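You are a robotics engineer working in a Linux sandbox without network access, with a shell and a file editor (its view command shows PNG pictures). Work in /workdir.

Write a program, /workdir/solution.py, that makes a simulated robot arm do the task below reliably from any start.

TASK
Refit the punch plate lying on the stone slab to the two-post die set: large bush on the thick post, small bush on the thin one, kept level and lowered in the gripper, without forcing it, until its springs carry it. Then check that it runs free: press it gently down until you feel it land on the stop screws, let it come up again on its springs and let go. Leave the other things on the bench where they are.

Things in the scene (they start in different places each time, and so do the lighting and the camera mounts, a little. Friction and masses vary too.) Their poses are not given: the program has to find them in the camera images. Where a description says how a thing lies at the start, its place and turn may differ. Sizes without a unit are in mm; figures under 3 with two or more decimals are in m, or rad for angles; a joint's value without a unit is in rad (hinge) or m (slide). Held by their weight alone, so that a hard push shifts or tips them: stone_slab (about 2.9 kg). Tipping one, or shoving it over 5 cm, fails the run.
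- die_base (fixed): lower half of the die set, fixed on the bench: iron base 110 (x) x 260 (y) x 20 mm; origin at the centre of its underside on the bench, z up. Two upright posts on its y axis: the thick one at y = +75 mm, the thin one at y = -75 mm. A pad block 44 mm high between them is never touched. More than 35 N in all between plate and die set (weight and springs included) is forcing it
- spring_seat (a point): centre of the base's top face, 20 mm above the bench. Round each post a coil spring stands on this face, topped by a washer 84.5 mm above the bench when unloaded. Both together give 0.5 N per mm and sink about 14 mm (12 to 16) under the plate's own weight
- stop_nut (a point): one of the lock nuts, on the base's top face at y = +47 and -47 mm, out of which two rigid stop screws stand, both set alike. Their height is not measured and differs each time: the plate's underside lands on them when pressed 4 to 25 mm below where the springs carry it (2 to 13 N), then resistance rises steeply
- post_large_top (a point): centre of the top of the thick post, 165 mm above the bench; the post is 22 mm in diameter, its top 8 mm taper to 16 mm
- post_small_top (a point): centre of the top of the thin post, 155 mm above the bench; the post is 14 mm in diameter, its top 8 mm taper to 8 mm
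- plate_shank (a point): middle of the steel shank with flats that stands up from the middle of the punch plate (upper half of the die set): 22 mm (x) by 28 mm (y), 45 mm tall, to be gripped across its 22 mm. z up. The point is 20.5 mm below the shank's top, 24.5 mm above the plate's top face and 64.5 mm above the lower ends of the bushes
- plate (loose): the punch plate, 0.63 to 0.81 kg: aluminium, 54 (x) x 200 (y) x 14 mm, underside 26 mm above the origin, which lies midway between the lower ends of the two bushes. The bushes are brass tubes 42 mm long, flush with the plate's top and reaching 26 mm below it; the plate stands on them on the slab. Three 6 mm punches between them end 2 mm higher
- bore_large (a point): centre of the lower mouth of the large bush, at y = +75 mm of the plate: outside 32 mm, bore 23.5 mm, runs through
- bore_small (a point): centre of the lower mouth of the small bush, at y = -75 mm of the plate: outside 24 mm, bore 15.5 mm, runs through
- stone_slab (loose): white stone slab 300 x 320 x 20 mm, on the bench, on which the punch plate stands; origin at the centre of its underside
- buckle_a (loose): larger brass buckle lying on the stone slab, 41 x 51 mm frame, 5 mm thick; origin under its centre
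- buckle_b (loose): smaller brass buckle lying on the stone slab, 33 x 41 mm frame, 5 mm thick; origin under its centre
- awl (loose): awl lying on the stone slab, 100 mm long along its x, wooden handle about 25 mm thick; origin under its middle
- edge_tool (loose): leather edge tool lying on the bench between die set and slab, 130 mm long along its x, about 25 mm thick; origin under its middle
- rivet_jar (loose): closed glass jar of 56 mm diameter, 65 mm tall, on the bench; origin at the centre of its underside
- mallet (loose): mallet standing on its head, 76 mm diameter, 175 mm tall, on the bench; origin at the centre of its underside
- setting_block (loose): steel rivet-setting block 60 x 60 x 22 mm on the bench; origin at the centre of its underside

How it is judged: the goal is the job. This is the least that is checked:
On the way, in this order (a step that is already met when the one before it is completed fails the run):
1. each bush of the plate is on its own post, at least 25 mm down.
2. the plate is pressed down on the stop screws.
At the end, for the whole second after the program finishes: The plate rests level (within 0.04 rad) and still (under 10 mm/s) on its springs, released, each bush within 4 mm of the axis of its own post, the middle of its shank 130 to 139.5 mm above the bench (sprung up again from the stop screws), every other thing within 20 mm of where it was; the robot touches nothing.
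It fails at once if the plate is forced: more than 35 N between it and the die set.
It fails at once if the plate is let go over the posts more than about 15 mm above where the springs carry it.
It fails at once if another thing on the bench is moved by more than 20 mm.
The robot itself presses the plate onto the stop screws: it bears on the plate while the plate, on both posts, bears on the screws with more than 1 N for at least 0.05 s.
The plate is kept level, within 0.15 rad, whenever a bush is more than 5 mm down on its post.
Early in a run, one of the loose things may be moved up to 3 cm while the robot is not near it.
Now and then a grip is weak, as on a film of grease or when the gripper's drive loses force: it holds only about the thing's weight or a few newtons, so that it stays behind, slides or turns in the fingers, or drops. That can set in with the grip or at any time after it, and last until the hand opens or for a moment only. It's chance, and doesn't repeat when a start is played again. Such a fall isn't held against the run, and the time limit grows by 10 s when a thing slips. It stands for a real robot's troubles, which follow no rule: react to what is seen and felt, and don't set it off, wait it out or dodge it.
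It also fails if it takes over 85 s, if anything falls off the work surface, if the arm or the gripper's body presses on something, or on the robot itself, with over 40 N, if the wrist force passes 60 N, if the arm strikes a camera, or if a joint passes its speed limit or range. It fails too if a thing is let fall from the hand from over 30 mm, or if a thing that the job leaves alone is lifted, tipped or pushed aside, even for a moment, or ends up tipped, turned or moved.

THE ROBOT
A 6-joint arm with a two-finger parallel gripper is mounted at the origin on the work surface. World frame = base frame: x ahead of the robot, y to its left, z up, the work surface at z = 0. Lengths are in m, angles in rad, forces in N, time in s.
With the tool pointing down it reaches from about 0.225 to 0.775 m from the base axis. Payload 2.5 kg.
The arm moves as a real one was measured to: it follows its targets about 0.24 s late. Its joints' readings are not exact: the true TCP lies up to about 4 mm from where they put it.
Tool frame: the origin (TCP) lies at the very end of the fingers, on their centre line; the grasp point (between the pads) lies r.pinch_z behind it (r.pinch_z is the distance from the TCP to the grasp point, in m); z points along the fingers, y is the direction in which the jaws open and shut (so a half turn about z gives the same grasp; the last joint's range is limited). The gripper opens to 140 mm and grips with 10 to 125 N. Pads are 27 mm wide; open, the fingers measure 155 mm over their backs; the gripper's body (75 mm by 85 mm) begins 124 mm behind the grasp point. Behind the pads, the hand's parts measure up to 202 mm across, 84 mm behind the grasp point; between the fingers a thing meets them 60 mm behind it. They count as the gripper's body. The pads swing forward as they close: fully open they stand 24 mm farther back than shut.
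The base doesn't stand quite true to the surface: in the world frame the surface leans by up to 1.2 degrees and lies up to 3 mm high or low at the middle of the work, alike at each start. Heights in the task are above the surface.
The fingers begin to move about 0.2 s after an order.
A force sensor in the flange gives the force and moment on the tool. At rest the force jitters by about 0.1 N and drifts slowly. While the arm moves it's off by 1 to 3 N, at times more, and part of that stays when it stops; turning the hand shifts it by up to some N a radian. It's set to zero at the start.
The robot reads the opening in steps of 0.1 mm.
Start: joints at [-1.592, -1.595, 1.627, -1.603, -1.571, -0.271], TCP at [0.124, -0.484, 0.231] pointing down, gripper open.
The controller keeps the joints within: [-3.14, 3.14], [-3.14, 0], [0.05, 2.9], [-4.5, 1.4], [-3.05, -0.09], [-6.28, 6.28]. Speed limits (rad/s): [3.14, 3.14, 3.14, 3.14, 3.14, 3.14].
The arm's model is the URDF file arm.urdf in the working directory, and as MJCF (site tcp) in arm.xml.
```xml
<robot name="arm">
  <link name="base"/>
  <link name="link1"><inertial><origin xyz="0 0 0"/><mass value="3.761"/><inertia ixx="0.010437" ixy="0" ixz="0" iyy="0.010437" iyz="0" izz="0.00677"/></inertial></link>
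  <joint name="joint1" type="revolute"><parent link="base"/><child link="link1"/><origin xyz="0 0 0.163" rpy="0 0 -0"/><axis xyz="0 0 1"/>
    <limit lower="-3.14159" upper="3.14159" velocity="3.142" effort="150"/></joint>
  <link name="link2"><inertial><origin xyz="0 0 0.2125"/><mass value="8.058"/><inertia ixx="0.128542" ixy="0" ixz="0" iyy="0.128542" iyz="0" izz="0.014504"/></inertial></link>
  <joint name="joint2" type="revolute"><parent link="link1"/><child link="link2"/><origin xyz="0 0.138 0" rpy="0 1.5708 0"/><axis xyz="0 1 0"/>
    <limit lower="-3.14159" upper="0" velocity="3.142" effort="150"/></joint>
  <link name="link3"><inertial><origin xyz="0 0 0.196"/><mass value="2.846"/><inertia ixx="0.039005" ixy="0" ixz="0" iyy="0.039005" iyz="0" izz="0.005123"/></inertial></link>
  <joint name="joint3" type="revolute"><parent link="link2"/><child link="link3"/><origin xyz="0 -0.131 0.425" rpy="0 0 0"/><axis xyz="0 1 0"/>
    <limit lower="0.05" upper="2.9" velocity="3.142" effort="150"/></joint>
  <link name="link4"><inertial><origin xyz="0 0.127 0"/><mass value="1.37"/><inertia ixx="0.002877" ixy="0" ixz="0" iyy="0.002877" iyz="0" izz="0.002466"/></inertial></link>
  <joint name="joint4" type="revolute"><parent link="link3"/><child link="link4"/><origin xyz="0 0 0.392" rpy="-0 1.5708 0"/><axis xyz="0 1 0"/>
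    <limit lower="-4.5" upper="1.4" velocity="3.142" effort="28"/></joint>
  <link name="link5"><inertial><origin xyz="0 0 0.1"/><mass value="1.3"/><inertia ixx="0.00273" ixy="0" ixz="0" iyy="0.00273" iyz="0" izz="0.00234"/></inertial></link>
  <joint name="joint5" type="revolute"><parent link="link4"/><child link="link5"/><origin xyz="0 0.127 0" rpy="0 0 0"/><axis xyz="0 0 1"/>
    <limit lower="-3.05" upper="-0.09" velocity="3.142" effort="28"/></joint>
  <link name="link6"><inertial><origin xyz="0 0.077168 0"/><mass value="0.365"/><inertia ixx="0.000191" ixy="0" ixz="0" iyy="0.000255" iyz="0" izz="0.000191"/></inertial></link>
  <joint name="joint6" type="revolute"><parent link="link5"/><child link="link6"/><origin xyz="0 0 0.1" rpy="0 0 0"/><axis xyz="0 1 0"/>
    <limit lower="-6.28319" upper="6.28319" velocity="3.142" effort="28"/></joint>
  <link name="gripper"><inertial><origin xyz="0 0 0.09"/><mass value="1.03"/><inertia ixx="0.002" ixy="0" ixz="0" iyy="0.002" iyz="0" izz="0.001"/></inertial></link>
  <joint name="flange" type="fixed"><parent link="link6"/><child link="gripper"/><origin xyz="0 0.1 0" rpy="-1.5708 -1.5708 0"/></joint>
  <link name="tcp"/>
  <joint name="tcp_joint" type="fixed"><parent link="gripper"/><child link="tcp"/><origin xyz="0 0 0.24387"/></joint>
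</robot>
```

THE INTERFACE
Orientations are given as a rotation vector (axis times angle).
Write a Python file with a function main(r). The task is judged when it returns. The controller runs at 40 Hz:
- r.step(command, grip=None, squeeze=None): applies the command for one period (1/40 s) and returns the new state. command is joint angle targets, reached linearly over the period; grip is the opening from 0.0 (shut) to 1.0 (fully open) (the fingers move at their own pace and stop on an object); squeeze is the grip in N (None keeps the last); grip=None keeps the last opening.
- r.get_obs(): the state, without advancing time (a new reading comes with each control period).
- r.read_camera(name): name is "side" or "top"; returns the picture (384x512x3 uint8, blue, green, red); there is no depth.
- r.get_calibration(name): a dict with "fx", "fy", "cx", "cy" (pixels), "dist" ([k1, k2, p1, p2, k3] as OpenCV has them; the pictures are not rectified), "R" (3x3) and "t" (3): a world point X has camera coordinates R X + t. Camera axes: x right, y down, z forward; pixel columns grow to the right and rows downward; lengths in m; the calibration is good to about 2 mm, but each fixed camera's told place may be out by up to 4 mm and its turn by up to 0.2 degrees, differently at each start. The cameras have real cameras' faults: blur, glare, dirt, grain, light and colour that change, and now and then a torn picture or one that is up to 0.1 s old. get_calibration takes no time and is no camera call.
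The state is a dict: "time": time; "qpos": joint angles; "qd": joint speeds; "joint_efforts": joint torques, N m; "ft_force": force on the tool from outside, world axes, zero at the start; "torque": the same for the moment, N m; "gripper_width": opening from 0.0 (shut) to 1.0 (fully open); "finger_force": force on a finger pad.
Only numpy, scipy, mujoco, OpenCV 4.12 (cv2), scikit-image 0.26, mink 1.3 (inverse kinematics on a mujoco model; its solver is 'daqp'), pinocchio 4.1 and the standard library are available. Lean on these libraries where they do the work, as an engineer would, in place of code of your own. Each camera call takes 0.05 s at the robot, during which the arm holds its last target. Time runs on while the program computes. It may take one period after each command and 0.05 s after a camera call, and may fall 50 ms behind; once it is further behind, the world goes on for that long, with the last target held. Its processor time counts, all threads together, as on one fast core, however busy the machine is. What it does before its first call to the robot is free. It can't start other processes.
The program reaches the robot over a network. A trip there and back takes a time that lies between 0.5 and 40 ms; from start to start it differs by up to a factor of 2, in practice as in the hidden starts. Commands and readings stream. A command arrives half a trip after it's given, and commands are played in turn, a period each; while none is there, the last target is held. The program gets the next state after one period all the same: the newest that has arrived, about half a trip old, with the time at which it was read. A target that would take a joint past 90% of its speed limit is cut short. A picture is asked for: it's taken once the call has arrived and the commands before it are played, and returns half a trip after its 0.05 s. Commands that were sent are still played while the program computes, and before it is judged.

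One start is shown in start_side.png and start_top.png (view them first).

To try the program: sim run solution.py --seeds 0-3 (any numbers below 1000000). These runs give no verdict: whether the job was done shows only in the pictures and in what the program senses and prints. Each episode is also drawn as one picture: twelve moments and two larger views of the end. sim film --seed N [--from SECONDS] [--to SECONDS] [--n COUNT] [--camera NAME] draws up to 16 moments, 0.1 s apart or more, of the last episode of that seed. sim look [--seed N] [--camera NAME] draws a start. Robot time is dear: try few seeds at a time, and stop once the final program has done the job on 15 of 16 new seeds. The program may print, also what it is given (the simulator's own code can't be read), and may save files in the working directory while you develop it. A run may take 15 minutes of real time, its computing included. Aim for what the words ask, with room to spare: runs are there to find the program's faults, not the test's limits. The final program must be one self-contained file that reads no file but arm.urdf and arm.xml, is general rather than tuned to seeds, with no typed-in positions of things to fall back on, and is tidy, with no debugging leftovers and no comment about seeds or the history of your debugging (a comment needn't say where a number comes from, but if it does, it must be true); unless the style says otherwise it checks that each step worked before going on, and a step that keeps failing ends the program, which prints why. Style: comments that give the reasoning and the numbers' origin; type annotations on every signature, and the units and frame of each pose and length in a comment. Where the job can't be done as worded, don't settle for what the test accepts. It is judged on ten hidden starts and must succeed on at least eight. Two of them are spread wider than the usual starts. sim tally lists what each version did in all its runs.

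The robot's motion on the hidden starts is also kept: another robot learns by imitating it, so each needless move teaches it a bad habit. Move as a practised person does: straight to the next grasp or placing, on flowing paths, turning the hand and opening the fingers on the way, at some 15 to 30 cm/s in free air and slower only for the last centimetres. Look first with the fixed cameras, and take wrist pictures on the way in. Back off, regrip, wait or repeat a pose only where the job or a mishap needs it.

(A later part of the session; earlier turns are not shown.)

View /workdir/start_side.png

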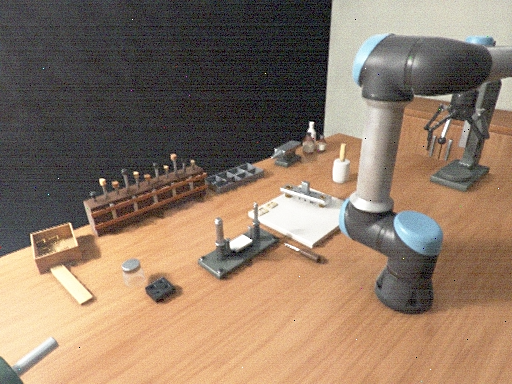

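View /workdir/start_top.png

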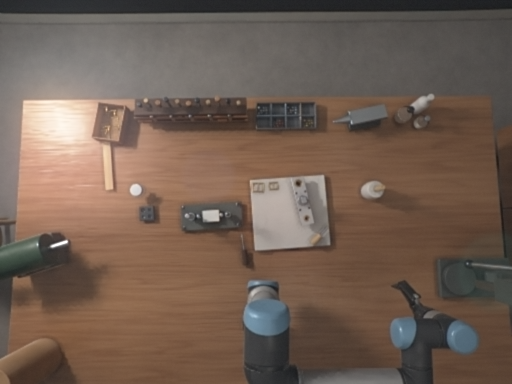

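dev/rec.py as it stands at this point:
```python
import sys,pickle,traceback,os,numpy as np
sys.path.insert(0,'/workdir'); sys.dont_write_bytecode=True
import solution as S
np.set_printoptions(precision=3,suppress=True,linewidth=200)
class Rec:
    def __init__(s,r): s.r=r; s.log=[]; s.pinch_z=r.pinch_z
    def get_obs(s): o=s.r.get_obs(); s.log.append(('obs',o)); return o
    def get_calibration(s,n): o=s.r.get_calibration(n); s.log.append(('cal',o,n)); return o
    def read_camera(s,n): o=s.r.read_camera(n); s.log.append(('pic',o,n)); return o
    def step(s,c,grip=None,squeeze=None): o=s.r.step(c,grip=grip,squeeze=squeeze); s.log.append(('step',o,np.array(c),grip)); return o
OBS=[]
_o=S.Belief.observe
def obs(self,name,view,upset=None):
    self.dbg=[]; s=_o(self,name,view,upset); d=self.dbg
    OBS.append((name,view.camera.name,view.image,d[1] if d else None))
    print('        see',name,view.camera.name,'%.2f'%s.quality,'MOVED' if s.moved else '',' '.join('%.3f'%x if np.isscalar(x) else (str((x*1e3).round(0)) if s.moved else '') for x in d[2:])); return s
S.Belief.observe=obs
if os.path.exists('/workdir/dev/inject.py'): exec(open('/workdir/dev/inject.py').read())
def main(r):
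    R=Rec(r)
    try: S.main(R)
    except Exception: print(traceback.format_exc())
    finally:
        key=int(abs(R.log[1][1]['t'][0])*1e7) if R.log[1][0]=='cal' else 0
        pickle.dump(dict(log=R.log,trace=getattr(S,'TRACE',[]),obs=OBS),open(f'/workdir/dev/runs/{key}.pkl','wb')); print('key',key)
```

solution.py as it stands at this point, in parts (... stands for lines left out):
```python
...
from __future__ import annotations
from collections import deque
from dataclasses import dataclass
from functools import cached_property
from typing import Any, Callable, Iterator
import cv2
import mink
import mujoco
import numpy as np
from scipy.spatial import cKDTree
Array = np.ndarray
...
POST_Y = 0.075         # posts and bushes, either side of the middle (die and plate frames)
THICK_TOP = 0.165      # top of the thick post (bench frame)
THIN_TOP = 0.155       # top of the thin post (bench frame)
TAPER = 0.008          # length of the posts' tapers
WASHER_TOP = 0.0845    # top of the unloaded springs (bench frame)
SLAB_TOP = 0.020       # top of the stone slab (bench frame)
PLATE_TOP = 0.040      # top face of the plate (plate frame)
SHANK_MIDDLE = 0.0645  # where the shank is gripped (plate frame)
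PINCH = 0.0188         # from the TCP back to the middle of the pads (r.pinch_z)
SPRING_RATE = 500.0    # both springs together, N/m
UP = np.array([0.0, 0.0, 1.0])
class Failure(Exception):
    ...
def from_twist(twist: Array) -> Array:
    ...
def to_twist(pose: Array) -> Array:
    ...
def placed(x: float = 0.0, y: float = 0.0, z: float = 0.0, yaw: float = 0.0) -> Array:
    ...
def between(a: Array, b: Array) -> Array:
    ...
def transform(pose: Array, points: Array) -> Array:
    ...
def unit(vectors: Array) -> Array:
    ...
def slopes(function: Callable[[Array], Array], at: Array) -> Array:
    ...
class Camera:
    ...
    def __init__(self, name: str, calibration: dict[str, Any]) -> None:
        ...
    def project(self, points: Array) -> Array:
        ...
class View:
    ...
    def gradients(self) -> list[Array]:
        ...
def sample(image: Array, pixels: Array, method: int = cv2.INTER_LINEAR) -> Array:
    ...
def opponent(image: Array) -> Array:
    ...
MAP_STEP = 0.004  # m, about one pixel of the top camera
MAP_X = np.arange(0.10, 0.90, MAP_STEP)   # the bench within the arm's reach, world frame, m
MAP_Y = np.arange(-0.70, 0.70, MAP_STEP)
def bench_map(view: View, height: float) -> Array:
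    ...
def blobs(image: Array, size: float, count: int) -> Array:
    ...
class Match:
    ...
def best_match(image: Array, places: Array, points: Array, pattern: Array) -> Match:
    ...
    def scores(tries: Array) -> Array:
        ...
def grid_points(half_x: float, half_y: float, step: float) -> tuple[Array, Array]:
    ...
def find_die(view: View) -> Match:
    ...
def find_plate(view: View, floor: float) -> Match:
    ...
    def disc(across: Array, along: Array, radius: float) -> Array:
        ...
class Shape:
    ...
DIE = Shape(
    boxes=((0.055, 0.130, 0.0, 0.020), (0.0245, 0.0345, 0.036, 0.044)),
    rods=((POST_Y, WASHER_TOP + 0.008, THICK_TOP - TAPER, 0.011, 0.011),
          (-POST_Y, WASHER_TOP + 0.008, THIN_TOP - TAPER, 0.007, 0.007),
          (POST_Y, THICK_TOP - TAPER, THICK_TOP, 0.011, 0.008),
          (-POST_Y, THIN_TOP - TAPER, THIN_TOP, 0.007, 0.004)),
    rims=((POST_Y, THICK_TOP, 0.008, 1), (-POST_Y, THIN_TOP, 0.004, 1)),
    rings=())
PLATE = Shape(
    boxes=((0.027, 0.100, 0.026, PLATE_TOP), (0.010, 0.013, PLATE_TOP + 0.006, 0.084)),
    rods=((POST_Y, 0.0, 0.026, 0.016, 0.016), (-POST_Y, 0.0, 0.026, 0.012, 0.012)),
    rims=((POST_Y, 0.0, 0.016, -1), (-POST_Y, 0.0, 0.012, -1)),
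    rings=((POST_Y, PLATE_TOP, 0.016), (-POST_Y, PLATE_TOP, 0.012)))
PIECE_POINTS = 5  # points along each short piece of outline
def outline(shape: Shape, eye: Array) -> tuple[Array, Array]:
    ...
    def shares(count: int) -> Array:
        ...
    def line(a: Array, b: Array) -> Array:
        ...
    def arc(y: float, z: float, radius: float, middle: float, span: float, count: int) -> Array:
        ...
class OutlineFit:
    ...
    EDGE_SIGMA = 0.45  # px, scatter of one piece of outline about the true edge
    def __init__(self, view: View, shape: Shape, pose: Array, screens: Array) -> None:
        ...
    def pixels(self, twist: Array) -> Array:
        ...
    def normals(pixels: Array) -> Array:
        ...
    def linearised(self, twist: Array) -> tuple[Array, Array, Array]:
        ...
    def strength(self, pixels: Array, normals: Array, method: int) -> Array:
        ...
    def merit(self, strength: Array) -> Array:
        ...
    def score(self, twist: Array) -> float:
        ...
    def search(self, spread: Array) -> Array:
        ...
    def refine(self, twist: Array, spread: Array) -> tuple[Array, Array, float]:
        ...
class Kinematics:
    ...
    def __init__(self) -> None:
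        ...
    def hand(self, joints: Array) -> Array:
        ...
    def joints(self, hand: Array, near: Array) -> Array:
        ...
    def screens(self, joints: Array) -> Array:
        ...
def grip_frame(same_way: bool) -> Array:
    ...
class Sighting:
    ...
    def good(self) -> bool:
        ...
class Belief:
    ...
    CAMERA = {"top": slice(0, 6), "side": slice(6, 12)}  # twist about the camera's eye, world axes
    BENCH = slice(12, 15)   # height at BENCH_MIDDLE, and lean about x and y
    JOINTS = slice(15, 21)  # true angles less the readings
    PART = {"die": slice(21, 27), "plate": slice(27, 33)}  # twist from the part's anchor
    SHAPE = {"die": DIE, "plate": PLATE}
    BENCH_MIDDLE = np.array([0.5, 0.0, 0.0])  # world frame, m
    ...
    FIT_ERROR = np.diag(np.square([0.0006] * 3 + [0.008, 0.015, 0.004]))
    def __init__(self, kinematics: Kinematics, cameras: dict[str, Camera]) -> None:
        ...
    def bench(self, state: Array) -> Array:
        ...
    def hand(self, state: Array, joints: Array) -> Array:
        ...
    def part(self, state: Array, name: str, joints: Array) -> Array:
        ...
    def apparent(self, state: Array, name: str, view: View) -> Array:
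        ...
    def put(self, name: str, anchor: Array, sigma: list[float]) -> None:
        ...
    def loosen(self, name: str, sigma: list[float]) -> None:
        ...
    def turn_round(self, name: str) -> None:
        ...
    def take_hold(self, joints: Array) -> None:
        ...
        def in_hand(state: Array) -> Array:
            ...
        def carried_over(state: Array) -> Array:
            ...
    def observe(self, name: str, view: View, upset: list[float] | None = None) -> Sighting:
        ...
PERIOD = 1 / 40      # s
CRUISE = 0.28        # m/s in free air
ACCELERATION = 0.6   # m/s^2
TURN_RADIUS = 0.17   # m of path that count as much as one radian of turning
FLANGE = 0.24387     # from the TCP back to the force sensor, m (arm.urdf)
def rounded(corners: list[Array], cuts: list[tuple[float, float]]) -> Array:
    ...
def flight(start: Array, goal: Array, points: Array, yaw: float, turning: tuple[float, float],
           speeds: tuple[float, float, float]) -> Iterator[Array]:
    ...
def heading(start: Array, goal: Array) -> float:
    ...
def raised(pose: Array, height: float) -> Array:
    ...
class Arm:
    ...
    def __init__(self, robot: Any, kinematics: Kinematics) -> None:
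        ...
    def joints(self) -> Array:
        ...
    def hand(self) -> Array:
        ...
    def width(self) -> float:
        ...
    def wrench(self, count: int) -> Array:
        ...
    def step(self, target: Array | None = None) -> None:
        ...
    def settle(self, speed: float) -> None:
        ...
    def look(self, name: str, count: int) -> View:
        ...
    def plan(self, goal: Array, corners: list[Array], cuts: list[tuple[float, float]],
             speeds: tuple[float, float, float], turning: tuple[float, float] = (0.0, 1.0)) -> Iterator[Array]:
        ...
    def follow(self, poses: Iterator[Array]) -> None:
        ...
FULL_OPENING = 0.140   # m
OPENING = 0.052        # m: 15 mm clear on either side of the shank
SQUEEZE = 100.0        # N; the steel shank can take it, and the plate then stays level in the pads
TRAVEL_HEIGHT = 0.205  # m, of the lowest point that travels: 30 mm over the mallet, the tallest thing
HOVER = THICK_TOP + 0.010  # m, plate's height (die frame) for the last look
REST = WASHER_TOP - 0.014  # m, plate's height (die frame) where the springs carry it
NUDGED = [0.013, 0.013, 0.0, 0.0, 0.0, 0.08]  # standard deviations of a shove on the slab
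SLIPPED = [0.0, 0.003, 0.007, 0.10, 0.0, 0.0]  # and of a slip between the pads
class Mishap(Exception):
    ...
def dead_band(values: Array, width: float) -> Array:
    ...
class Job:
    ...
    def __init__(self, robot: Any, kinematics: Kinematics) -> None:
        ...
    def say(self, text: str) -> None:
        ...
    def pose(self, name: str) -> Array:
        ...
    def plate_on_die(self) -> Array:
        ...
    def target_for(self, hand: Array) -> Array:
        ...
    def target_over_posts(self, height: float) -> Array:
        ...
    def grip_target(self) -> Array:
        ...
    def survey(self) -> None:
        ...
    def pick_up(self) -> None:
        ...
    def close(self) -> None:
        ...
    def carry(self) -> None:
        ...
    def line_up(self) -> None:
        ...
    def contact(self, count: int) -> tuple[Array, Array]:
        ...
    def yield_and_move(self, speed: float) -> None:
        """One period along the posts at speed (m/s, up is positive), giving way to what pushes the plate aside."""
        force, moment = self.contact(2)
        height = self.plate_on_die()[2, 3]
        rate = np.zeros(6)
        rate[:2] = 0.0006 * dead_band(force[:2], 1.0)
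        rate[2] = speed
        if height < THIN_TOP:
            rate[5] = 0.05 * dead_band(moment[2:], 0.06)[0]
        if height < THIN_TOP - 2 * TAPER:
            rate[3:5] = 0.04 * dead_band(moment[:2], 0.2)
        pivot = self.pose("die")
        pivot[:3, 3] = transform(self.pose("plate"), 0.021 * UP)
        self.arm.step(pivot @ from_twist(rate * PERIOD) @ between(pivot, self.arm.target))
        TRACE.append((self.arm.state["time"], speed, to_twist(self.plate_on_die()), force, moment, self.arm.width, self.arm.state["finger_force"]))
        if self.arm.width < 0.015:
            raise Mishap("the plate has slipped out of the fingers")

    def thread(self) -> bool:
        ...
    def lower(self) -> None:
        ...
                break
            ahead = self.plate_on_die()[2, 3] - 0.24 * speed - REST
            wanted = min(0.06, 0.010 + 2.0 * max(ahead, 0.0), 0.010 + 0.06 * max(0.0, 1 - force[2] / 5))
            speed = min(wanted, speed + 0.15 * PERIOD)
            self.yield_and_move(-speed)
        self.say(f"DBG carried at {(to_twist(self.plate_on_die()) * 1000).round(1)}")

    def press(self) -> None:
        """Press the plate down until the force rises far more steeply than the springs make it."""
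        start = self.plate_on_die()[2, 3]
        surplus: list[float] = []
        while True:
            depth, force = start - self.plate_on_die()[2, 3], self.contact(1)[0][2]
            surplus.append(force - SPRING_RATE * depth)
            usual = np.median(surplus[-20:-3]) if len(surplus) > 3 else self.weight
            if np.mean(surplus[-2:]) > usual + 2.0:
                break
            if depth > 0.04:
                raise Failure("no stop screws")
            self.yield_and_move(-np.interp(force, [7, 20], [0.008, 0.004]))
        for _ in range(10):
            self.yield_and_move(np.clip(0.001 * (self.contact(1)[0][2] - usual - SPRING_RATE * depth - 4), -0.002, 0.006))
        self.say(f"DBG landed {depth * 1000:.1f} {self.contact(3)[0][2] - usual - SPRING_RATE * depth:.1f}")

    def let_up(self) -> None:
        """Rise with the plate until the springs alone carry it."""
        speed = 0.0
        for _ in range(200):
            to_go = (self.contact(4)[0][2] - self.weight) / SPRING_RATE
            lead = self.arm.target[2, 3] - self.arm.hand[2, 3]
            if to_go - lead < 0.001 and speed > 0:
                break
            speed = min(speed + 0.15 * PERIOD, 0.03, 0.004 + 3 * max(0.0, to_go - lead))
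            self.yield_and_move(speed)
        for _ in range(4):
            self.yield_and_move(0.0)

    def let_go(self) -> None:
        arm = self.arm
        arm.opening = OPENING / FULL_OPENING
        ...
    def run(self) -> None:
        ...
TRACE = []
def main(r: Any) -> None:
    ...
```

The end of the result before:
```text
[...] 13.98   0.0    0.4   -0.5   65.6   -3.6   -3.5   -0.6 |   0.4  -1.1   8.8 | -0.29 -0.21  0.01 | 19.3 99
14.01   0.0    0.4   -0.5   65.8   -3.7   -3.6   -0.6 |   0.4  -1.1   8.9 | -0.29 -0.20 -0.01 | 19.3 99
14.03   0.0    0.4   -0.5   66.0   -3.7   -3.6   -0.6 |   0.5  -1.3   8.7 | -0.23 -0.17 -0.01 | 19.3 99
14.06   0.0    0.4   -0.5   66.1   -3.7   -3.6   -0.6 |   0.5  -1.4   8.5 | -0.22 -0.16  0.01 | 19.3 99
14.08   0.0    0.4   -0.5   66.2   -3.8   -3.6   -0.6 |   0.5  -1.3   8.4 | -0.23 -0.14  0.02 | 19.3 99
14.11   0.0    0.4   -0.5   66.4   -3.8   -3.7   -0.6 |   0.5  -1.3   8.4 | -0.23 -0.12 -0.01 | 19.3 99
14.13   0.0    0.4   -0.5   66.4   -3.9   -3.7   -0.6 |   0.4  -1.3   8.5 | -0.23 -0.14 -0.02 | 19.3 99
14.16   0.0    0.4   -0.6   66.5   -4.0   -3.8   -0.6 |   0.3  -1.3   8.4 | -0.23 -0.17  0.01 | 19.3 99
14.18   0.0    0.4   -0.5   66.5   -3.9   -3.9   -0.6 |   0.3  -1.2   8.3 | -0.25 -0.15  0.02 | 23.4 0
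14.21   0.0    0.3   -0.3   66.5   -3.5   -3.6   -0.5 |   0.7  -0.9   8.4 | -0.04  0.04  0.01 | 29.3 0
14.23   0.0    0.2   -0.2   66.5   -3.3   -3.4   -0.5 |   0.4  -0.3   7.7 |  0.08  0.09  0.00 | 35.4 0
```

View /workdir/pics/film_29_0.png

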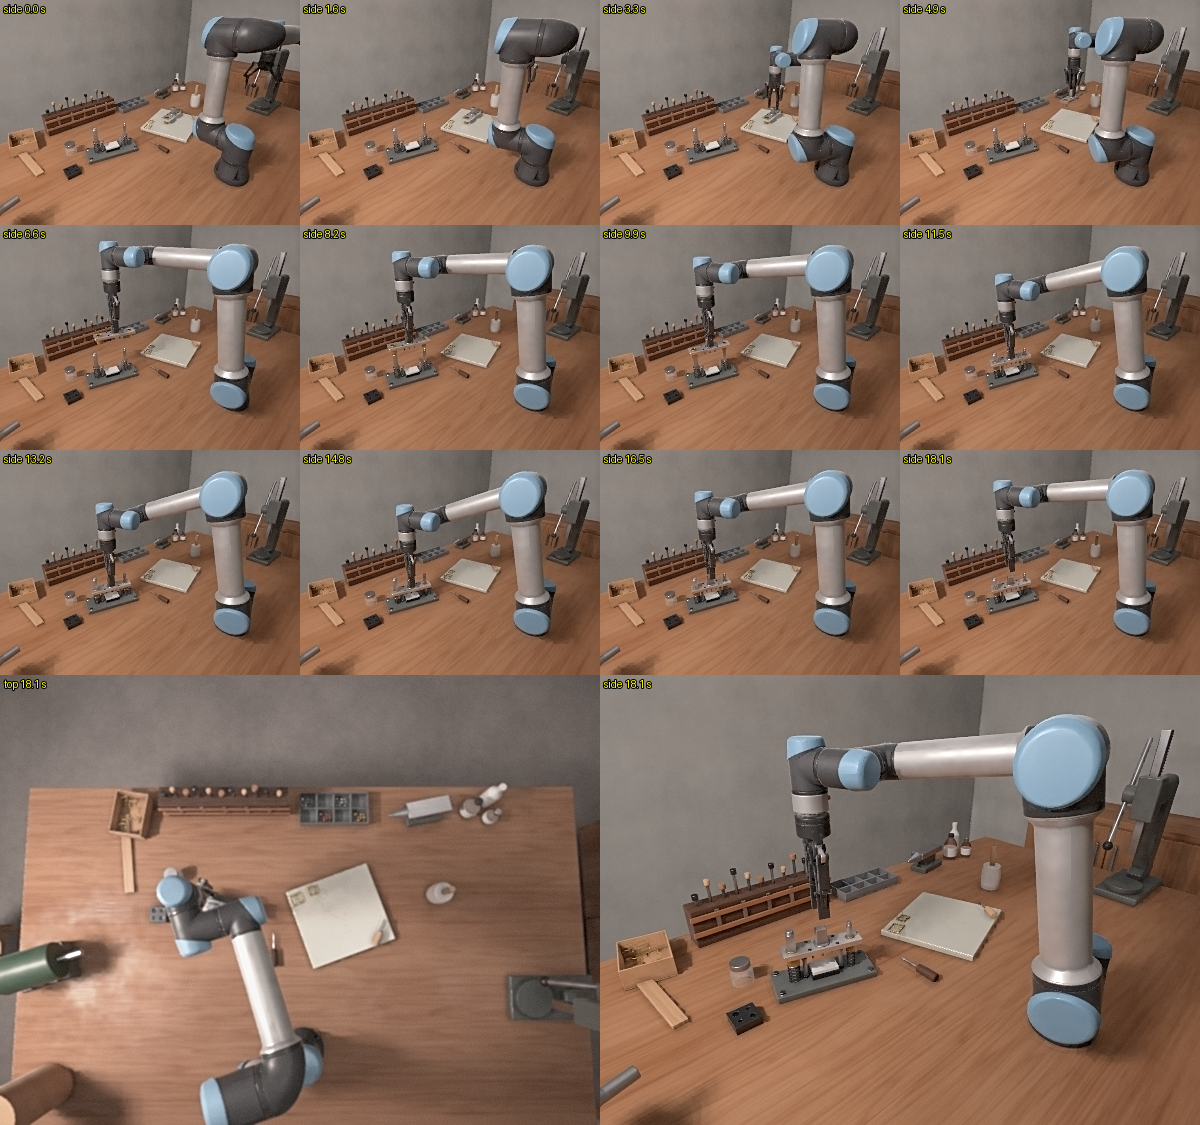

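```bash
cd /workdir; python - <<'E'
s=open('dev/p2_job.py').read()
a=s.index('    def press(');b=s.index('    def let_up(')
s=s[:a]+'''    def press(self) -> None:
        """Press the plate down until the force rises far more steeply than the springs make it."""
        start = self.plate_on_die()[2, 3]

        def surplus() -> float:
            return self.contact(1)[0][2] - SPRING_RATE * (start - self.plate_on_die()[2, 3])

        history = [surplus()]
        while start - self.plate_on_die()[2, 3] < 0.04:
            force = self.contact(2)[0][2]
            speed = np.interp(force, [8, 20], [0.006, 0.003])
            self.yield_and_move(-speed)
            history.append(surplus())
            usual = np.median(history[-16:-2] or history[0])
            if history[-1] < usual + 1.5:
                continue
            # The target runs ahead of the hand: take most of that lead back at once.
            self.yield_and_move(0.14 * speed / PERIOD)
            felt = []
            for _ in range(9):
                self.yield_and_move(0.0)
                felt.append(surplus() - usual)
            self.say(f"DBG landed {(start - self.plate_on_die()[2, 3]) * 1000:.1f} base {force:.1f} {np.round(felt, 1)}")
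            if np.median(felt) > 3.0:
                return
        raise Failure("no stop screws")

'''+s[b:]
s=s.replace('''            rate[3:5] = 0.04 * dead_band(moment[:2], 0.2)''','''            # The force's error, times the hand's length, looks like a tilting moment: a true one
            # must show in the sensor's own moment as well.
            sensed = (self.arm.wrench(2) - self.tare)[3:] @ self.pose("die")[:3, :3]
            rate[3:5] = 0.05 * dead_band(np.median([moment, sensed, np.zeros(3)], axis=0)[:2], 0.15)''')
open('dev/p2_job.py','w').write(s)
E
cat dev/p1_vision.py dev/p2_job.py > solution.py; sim run dev/rec.py --seeds 2-13 | grep -v drawn
```

```text
seed 2: ran (10.53 s, 0.13 s of it while the program computed)
  peaks (forces smoothed over 0.04 s; joint_speed as a share of its limit): {'wrist_N': 9.54, 'joint_speed': 0.32}
  printed:
      0.3 s  DBG match 0.82 0.88 0.09 [ 0.417  0.273 -0.241] [ 0.553 -0.329  0.489]
            see die top 0.66  1.000 0.658 0.734 0.518 0.003
            see plate top 0.53  1.000 0.531 0.554 0.181 0.007
            see die side 0.64  1.000 0.644 0.795 4.134 0.038
            see plate side 0.61  1.000 0.611 0.657 0.825 0.004
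            see plate side 0.58  1.000 0.580 0.642 0.062 0.580 0.642  0.005
      3.8 s  DBG closed 0.0193 99 [-0.67  0.75  6.66  0.29  0.08  0.01]
      7.1 s  DBG weight 7.41
            see die side 0.68  1.000 0.683 0.777 1.961 0.036
            see plate side 0.69  0.896 0.689 0.696 10.386 0.684 0.696  0.047
      7.7 s  DBG plate on die [  5.2   6.6 176.6   1.9   0.9   0.5] {'die': 0.07680749482922034, 'plate': 0.08108066616693302}
      9.2 s  stopped: blocked
    key 22367
seed 3: ran (19.32 s, 0.12 s of it while the program computed)
  peaks (forces smoothed over 0.04 s; joint_speed as a share of its limit): {'wrist_N': 11.36, 'joint_speed': 0.49}
  printed:
      0.3 s  DBG match 0.81 0.93 0.14 [ 0.505 -0.335  0.049] [ 0.409  0.293 -2.022]
            see die top 0.67  1.000 0.671 0.668 1.648 0.009
            see plate top 0.51  1.000 0.505 0.539 0.236 0.006
            see die side 0.56  0.895 0.558 0.691 0.966 0.026
            see plate side 0.61  1.000 0.607 0.603 1.490 0.015
            see plate side 0.64  1.000 0.636 0.611 0.262 0.636 0.611  0.013
      5.2 s  DBG closed 0.0194 98 [-1.16 -0.47  9.45 -0.03  0.48  0.02]
      8.9 s  DBG weight 7.74
            see die side 0.60  0.721 0.600 0.703 0.109 0.020
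            see plate side 0.51  0.552 0.512 0.535 6.291 0.483 0.533  -0.003
      9.5 s  DBG plate on die [ -1.   -8.5 176.3  -5.   -0.1  -2.7] {'die': 0.055584262991067446, 'plate': 0.05910956091250341}
     14.1 s  DBG carried at [-1.   1.8 71.   2.2  3.1  1.5]
     16.2 s  DBG landed 11.0 base 12.7 [4.5 5.  5.4 5.4 5.1 4.9 4.9 4.5 4.5]
     17.2 s  DBG released [-1.4  2.3 68.7  1.3  3.2  1.4]
            see plate side 0.49  0.712 0.489 0.472 0.085 -0.006
     18.0 s  DBG final [ 0.1  0.2 69.2  0.4 -0.2  0.6]
    key 263597
seed 4: ran (17.27 s, 0.11 s of it while the program computed)
  peaks (forces smoothed over 0.04 s; joint_speed as a share of its limit): {'wrist_N': 11.45, 'joint_speed': 0.22}
  printed:
      0.3 s  DBG match 0.83 0.93 0.14 [ 0.57   0.199 -0.261] [ 0.521 -0.175 -1.598]
            see die top 0.63  1.000 0.628 0.729 0.483 0.002
            see plate top 0.58  1.000 0.584 0.548 1.068 0.007
            see die side 0.68  1.000 0.679 0.722 3.737 0.031
            see plate side 0.66  1.000 0.661 0.593 3.949 0.013
            see plate side 0.66  1.000 0.657 0.586 0.803 0.650 0.587  0.018
      4.2 s  DBG closed 0.0193 98 [-1.1   0.2   7.13  0.17  0.39  0.03]
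      6.8 s  DBG weight 6.81
            see die side 0.66  1.000 0.665 0.720 1.790 0.028
            see plate side 0.63  0.899 0.629 0.547 1.075 0.632 0.547  0.029
      7.3 s  DBG plate on die [ -1.1   1.6 175.2   1.4   2.1  -0.4] {'die': 0.06112791466010403, 'plate': 0.09550156876735731}
     12.3 s  DBG carried at [-3.4 -0.2 73.4  0.6 -1.1 -2.3]
     14.2 s  DBG landed 10.0 base 12.4 [5.2 6.1 6.  5.8 5.4 5.5 5.  5.3 4.9]
     15.1 s  DBG released [-4.1 -0.2 72.7 -0.5 -1.6 -2.4]
            see plate side 0.45  1.000 0.446 0.481 0.721 0.006
     16.0 s  DBG final [-0.6 -0.8 70.9  2.  -2.8 -1.3]
    key 235626
seed 5: ran (17.68 s, 0.18 s of it while the program computed)
  peaks (forces smoothed over 0.04 s; joint_speed as a share of its limit): {'wrist_N': 12.37, 'joint_speed': 0.54}
  printed:
      0.3 s  DBG match 0.78 0.83 0.10 [ 0.472 -0.137 -0.131] [ 0.58   0.107 -2.923]
            see die top 0.72  1.000 0.717 0.694 0.965 0.005
            see plate top 0.56  1.000 0.562 0.556 0.215 0.002
            see die side 0.61  0.977 0.606 0.752 0.697 0.036
            see plate side 0.63  1.000 0.628 0.648 3.077 0.005
            see plate side 0.63  1.000 0.631 0.642 1.583 0.595 0.642  0.005
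      4.9 s  DBG closed 0.0195 98 [-1.37  0.04  5.85  0.08  0.38  0.01]
      7.8 s  DBG weight 7.23
            see die side 0.55  1.000 0.554 0.742 0.562 0.033
            see plate side 0.63  0.910 0.634 0.644 4.431 0.633 0.644  0.009
      8.4 s  DBG plate on die [  1.5  -5.8 175.5  -1.1   2.5  -3.3] {'die': 0.0736840019972771, 'plate': 0.04262632395645441}
     12.8 s  DBG carried at [ 0.4 -0.4 69.4 -0.8 -1.6  0.1]
     14.5 s  DBG landed 9.2 base 11.9 [5.9 7.2 7.2 6.9 6.9 6.4 6.3 6.2 5.6]
     15.5 s  DBG released [-0.  -0.2 68.4 -0.2 -2.   0.1]
            see plate side 0.56  1.000 0.561 0.566 0.208 0.010
     16.3 s  DBG final [ 0.2  0.1 69.2 -1.4 -0.4  1.3]
    key 213869
seed 6: ran (16.6 s, 0.17 s of it while the program computed)
  peaks (forces smoothed over 0.04 s; joint_speed as a share of its limit): {'wrist_N': 12.54, 'joint_speed': 0.28}
  printed:
      0.3 s  DBG match 0.80 0.90 0.18 [ 0.434  0.27  -0.071] [ 0.562 -0.201 -2.139]
            see die top 0.73  1.000 0.728 0.694 0.398 0.005
            see plate top 0.67  1.000 0.675 0.554 0.748 0.010
            see die side 0.70  1.000 0.697 0.784 4.606 0.036
            see plate side 0.61  1.000 0.609 0.637 3.501 0.018
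            see plate side 0.57  1.000 0.570 0.631 0.402 0.579 0.632  0.017
      4.1 s  DBG closed 0.0193 99 [-1.08  0.8   9.36  0.3   0.42  0.03]
      7.4 s  DBG weight 6.65
            see die side 0.69  1.000 0.689 0.774 2.197 0.038
            see plate side 0.67  0.896 0.674 0.601 2.120 0.674 0.601  0.046
      8.0 s  DBG plate on die [  0.7  -3.3 175.4  -1.2  -2.   -0.2] {'die': 0.07941229685993023, 'plate': 0.12622833194915242}
     12.1 s  DBG carried at [-0.9  0.3 74.9  1.2  0.2  2.1]
     13.6 s  DBG landed 9.0 base 10.7 [5.5 6.9 7.2 7.3 7.  6.7 6.5 6.1 5.8]
     14.4 s  DBG released [-1.6  0.1 72.5  3.3 -1.1  2. ]
            see plate side 0.55  1.000 0.550 0.530 0.467 0.029
     15.2 s  DBG final [-0.2 -0.5 73.4 -0.1 -1.5 -0.8]
    key 18264
seed 7: ran (18.03 s, 0.14 s of it while the program computed)
  peaks (forces smoothed over 0.04 s; joint_speed as a share of its limit): {'wrist_N': 10.53, 'joint_speed': 0.33}
  printed:
      0.3 s  DBG match 0.83 0.79 0.07 [ 0.619 -0.257 -0.171] [ 0.498  0.274 -0.027]
            see die top 0.68  1.000 0.681 0.704 3.255 0.011
            see plate top 0.36  1.000 0.362 0.513 0.309 0.011
            see die side 0.68  1.000 0.684 0.720 2.127 0.017
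            see plate side 0.69  1.000 0.688 0.684 0.930 0.025
            see plate side 0.65  1.000 0.652 0.684 0.778 0.658 0.684  0.022
      5.2 s  DBG closed 0.0195 98 [-0.6  -0.45  5.98 -0.16  0.1   0.02]
      8.2 s  DBG weight 7.64
            see die side 0.69  1.000 0.686 0.710 0.948 0.016
            see plate side 0.45  0.910 0.446 0.532 1.145 0.429 0.535  0.011
      8.7 s  DBG plate on die [  0.2   0.6 175.5  -0.5   1.1   1.8] {'die': 0.044072897533651845, 'plate': 0.08172999924819561}
     13.7 s  DBG carried at [-0.6  1.1 69.8 -0.2 -0.4 -9.8]
     15.0 s  DBG landed 6.7 base 10.8 [5.1 6.1 6.1 5.7 5.9 5.6 5.5 5.2 5. ]
     15.8 s  DBG released [ -1.3   1.4  68.8   0.7  -0.1 -10.1]
            see plate side 0.47  1.000 0.470 0.487 0.208 0.005
     16.7 s  DBG final [-0.2 -0.4 70.2 -2.2 -1.4 -0.2]
    key 205560
seed 8: ran (17.24 s, 0.15 s of it while the program computed)
  peaks (forces smoothed over 0.04 s; joint_speed as a share of its limit): {'wrist_N': 10.28, 'joint_speed': 0.44}
  printed:
      0.3 s  DBG match 0.76 0.94 0.16 [0.532 0.279 0.169] [ 0.557 -0.276 -0.9  ]
            see die top 0.72  1.000 0.715 0.689 0.133 0.007
            see plate top 0.51  1.000 0.511 0.553 0.562 0.009
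            see die side 0.58  1.000 0.585 0.785 4.213 0.037
            see plate side 0.64  1.000 0.645 0.636 1.968 0.012
            see plate side 0.45  1.000 0.449 0.630 1.954 0.466 0.629  0.006
      4.0 s  DBG closed 0.0194 98 [-0.26  0.07  5.01 -0.13 -0.05 -0.02]
      7.2 s  DBG weight 8.43
            see die side 0.58  1.000 0.576 0.764 0.557 0.034
            see plate side 0.65  0.894 0.649 0.627 1.952 0.659 0.627  0.036
      7.7 s  DBG plate on die [  1.   -0.4 175.3   2.4   1.1  -0.2] {'die': 0.07799942318073783, 'plate': 0.09453082626762795}
     12.5 s  DBG carried at [-2.4  1.7 71.2  1.2  0.2 -0.9]
     14.1 s  DBG landed 8.5 base 12.6 [4.6 5.1 5.4 5.2 5.3 5.2 4.9 4.7 4.7]
     15.0 s  DBG released [-3.   1.9 69.5  1.   1.2 -1.2]
            see plate side 0.58  1.000 0.578 0.555 1.205 0.024
     15.9 s  DBG final [-0.8 -0.  68.9 -2.5 -4.6  0.1]
    key 90534
seed 9: ran (19.08 s, 0.17 s of it while the program computed)
  peaks (forces smoothed over 0.04 s; joint_speed as a share of its limit): {'wrist_N': 11.17, 'joint_speed': 0.25}
  printed:
      0.3 s  DBG match 0.79 0.86 0.10 [ 0.599 -0.275  0.179] [0.527 0.15  0.701]
            see die top 0.70  1.000 0.697 0.695 1.197 0.015
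            see plate top 0.41  1.000 0.408 0.556 0.381 0.008
            see die side 0.65  1.000 0.647 0.712 3.155 0.030
            see plate side 0.58  1.000 0.582 0.631 1.882 0.022
            see plate side 0.58  1.000 0.582 0.633 0.226 0.581 0.632  0.023
      4.8 s  DBG closed 0.0195 98 [-0.67 -0.    6.13  0.23  0.21  0.  ]
      7.5 s  DBG weight 7.84
            see die side 0.66  1.000 0.662 0.709 0.255 0.025
            see plate side 0.45  0.815 0.451 0.508 2.426 0.476 0.510  0.003
      8.0 s  DBG plate on die [  2.2   1.9 173.9   1.4  -0.1   0.3] {'die': 0.06988384095255584, 'plate': 0.07480195013639669}
     13.7 s  DBG carried at [-3.1  1.6 69.6  0.1 -1.3 -5.8]
     15.8 s  DBG landed 10.3 base 13.8 [4.4 5.  5.1 4.8 4.8 4.7 4.5 4.3 4. ]
     16.9 s  DBG released [-3.5  2.2 69.2  9.4 -1.6 -5.8]
            see plate side 0.48  1.000 0.480 0.498 0.594 -0.001
     17.7 s  DBG final [-0.3 -0.1 69.2 -2.5 -2.   1.8]
    key 315755
seed 10: ran (10.92 s, 0.1 s of it while the program computed)
  peaks (forces smoothed over 0.04 s; joint_speed as a share of its limit): {'wrist_N': 10.78, 'joint_speed': 0.48}
  printed:
      0.3 s  DBG match 0.82 0.92 0.14 [ 0.624  0.206 -0.221] [ 0.514 -0.407  1.936]
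            see die top 0.71  1.000 0.706 0.731 0.376 0.001
            see plate top 0.48  1.000 0.484 0.536 0.864 0.009
            see die side 0.73  1.000 0.731 0.741 2.781 0.044
            see plate side 0.40  0.735 0.403 0.638 3.662 -0.003
            see plate side 0.50  0.574 0.502 0.637 2.402 0.443 0.635  -0.003
      3.9 s  DBG closed 0.0195 98 [-0.31  0.04  4.93  0.02  0.04 -0.01]
      7.6 s  DBG weight 7.18
            see die side 0.71  1.000 0.712 0.734 1.113 0.044
            see plate side 0.63  0.912 0.634 0.566 1.869 0.634 0.566  0.030
      8.2 s  DBG plate on die [ -0.2  -3.4 175.4  -5.8   6.2  -0.4] {'die': 0.08989521875048889, 'plate': 0.060510837130376284}
      9.6 s  stopped: blocked
    key 55286
seed 11: ran (10.47 s, 0.09 s of it while the program computed)
  peaks (forces smoothed over 0.04 s; joint_speed as a share of its limit): {'wrist_N': 11.19, 'joint_speed': 0.27}
  printed:
      0.3 s  DBG match 0.74 0.69 0.03 [ 0.49   0.279 -0.301] [ 0.363 -0.323 -3.017]
            see die top 0.68  1.000 0.683 0.729 1.152 0.011
            see plate top 0.38  1.000 0.382 0.404 0.462 0.011
            see die side 0.65  1.000 0.655 0.785 9.082 0.041
            see plate side 0.00  
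            see plate side 0.00  
            see plate top 0.61  0.433 0.609 0.478 1.281 0.624 0.478  0.003
      3.3 s  DBG closed 0.0191 98 [-0.61  1.29  9.1   0.47  0.17 -0.02]
      7.2 s  DBG weight 7.91
            see die side 0.67  1.000 0.668 0.781 1.739 0.039
            see plate side 0.53  0.884 0.531 0.645 0.782 0.507 0.644  -0.020
      7.7 s  DBG plate on die [ -1.3  -1.8 174.1  -1.6   0.8  -3.1] {'die': 0.09138720464386796, 'plate': 0.0008002164184101497}
      9.2 s  stopped: blocked
    key 369751
seed 12: ran (20.2 s, 0.11 s of it while the program computed)
  peaks (forces smoothed over 0.04 s; joint_speed as a share of its limit): {'wrist_N': 13.54, 'joint_speed': 0.25}
  printed:
      0.3 s  DBG match 0.77 0.91 0.09 [ 0.643 -0.145 -0.201] [0.633 0.247 0.209]
            see die top 0.69  1.000 0.694 0.711 1.036 0.004
            see plate top 0.45  1.000 0.455 0.492 0.210 0.008
            see die side 0.58  1.000 0.583 0.705 2.421 0.042
            see plate side 0.68  1.000 0.680 0.656 2.182 0.025
            see plate side 0.65  1.000 0.651 0.650 0.970 0.652 0.650  0.026
      5.3 s  DBG closed 0.0196 98 [-0.78  0.02  5.63  0.03  0.13  0.01]
      7.8 s  DBG weight 6.50
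            see die side 0.59  1.000 0.593 0.686 0.783 0.043
            see plate side 0.51  0.912 0.507 0.525 3.229 0.516 0.525  0.005
      8.4 s  DBG plate on die [  1.8   2.  176.    0.7  -2.3  -2.8] {'die': 0.08855373464659633, 'plate': 0.08208543867062937}
     12.9 s  DBG carried at [-1.2  0.2 72.4  0.1 -1.1  2.4]
     16.7 s  DBG landed 18.8 base 16.3 [3.6 4.2 4.4 4.2 4.  4.  3.9 3.9 3.9]
     18.0 s  DBG released [-1.9  0.2 71.3  2.5 -5.8  2.4]
            see plate side 0.44  1.000 0.439 0.446 0.435 0.004
     18.9 s  DBG final [-0.2 -0.9 71.9 -2.6 -1.3 -0.1]
    key 101194
seed 13: ran (19.0 s, 0.09 s of it while the program computed)
  peaks (forces smoothed over 0.04 s; joint_speed as a share of its limit): {'wrist_N': 13.94, 'joint_speed': 0.34}
  printed:
      0.3 s  DBG match 0.82 0.84 0.10 [ 0.429 -0.204 -0.141] [ 0.579  0.222 -0.271]
            see die top 0.61  1.000 0.609 0.672 1.360 0.011
            see plate top 0.54  1.000 0.536 0.532 0.263 0.007
            see die side 0.62  0.860 0.624 0.734 3.926 0.025
            see plate side 0.76  1.000 0.761 0.687 0.931 0.022
            see plate side 0.74  1.000 0.743 0.686 0.202 0.742 0.686  0.025
      5.1 s  DBG closed 0.0195 98 [-0.28 -0.07  5.74 -0.04  0.13  0.02]
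      7.8 s  DBG weight 7.01
            see die side 0.66  0.837 0.657 0.718 1.216 0.031
            see plate side 0.57  0.776 0.570 0.574 6.470 0.587 0.576  -0.006
      8.3 s  DBG plate on die [  3.1  -0.3 176.7  -0.1  -0.7   4.4] {'die': 0.06675310288409475, 'plate': 0.06884680361986972}
     12.7 s  DBG carried at [ 0.6 -0.5 69.5 -0.8 -1.4 -0.7]
     15.6 s  DBG landed 14.8 base 15.0 [5.5 6.3 6.4 6.5 6.2 6.1 5.9 5.7 5.3]
     16.8 s  DBG released [ 0.3 -0.2 68.6  1.5 -0.4 -0.8]
            see plate side 0.49  0.833 0.487 0.503 0.202 0.003
     17.7 s  DBG final [ 0.1  0.3 69.1  1.9 -0.2  1. ]
    key 280204
12 run
```

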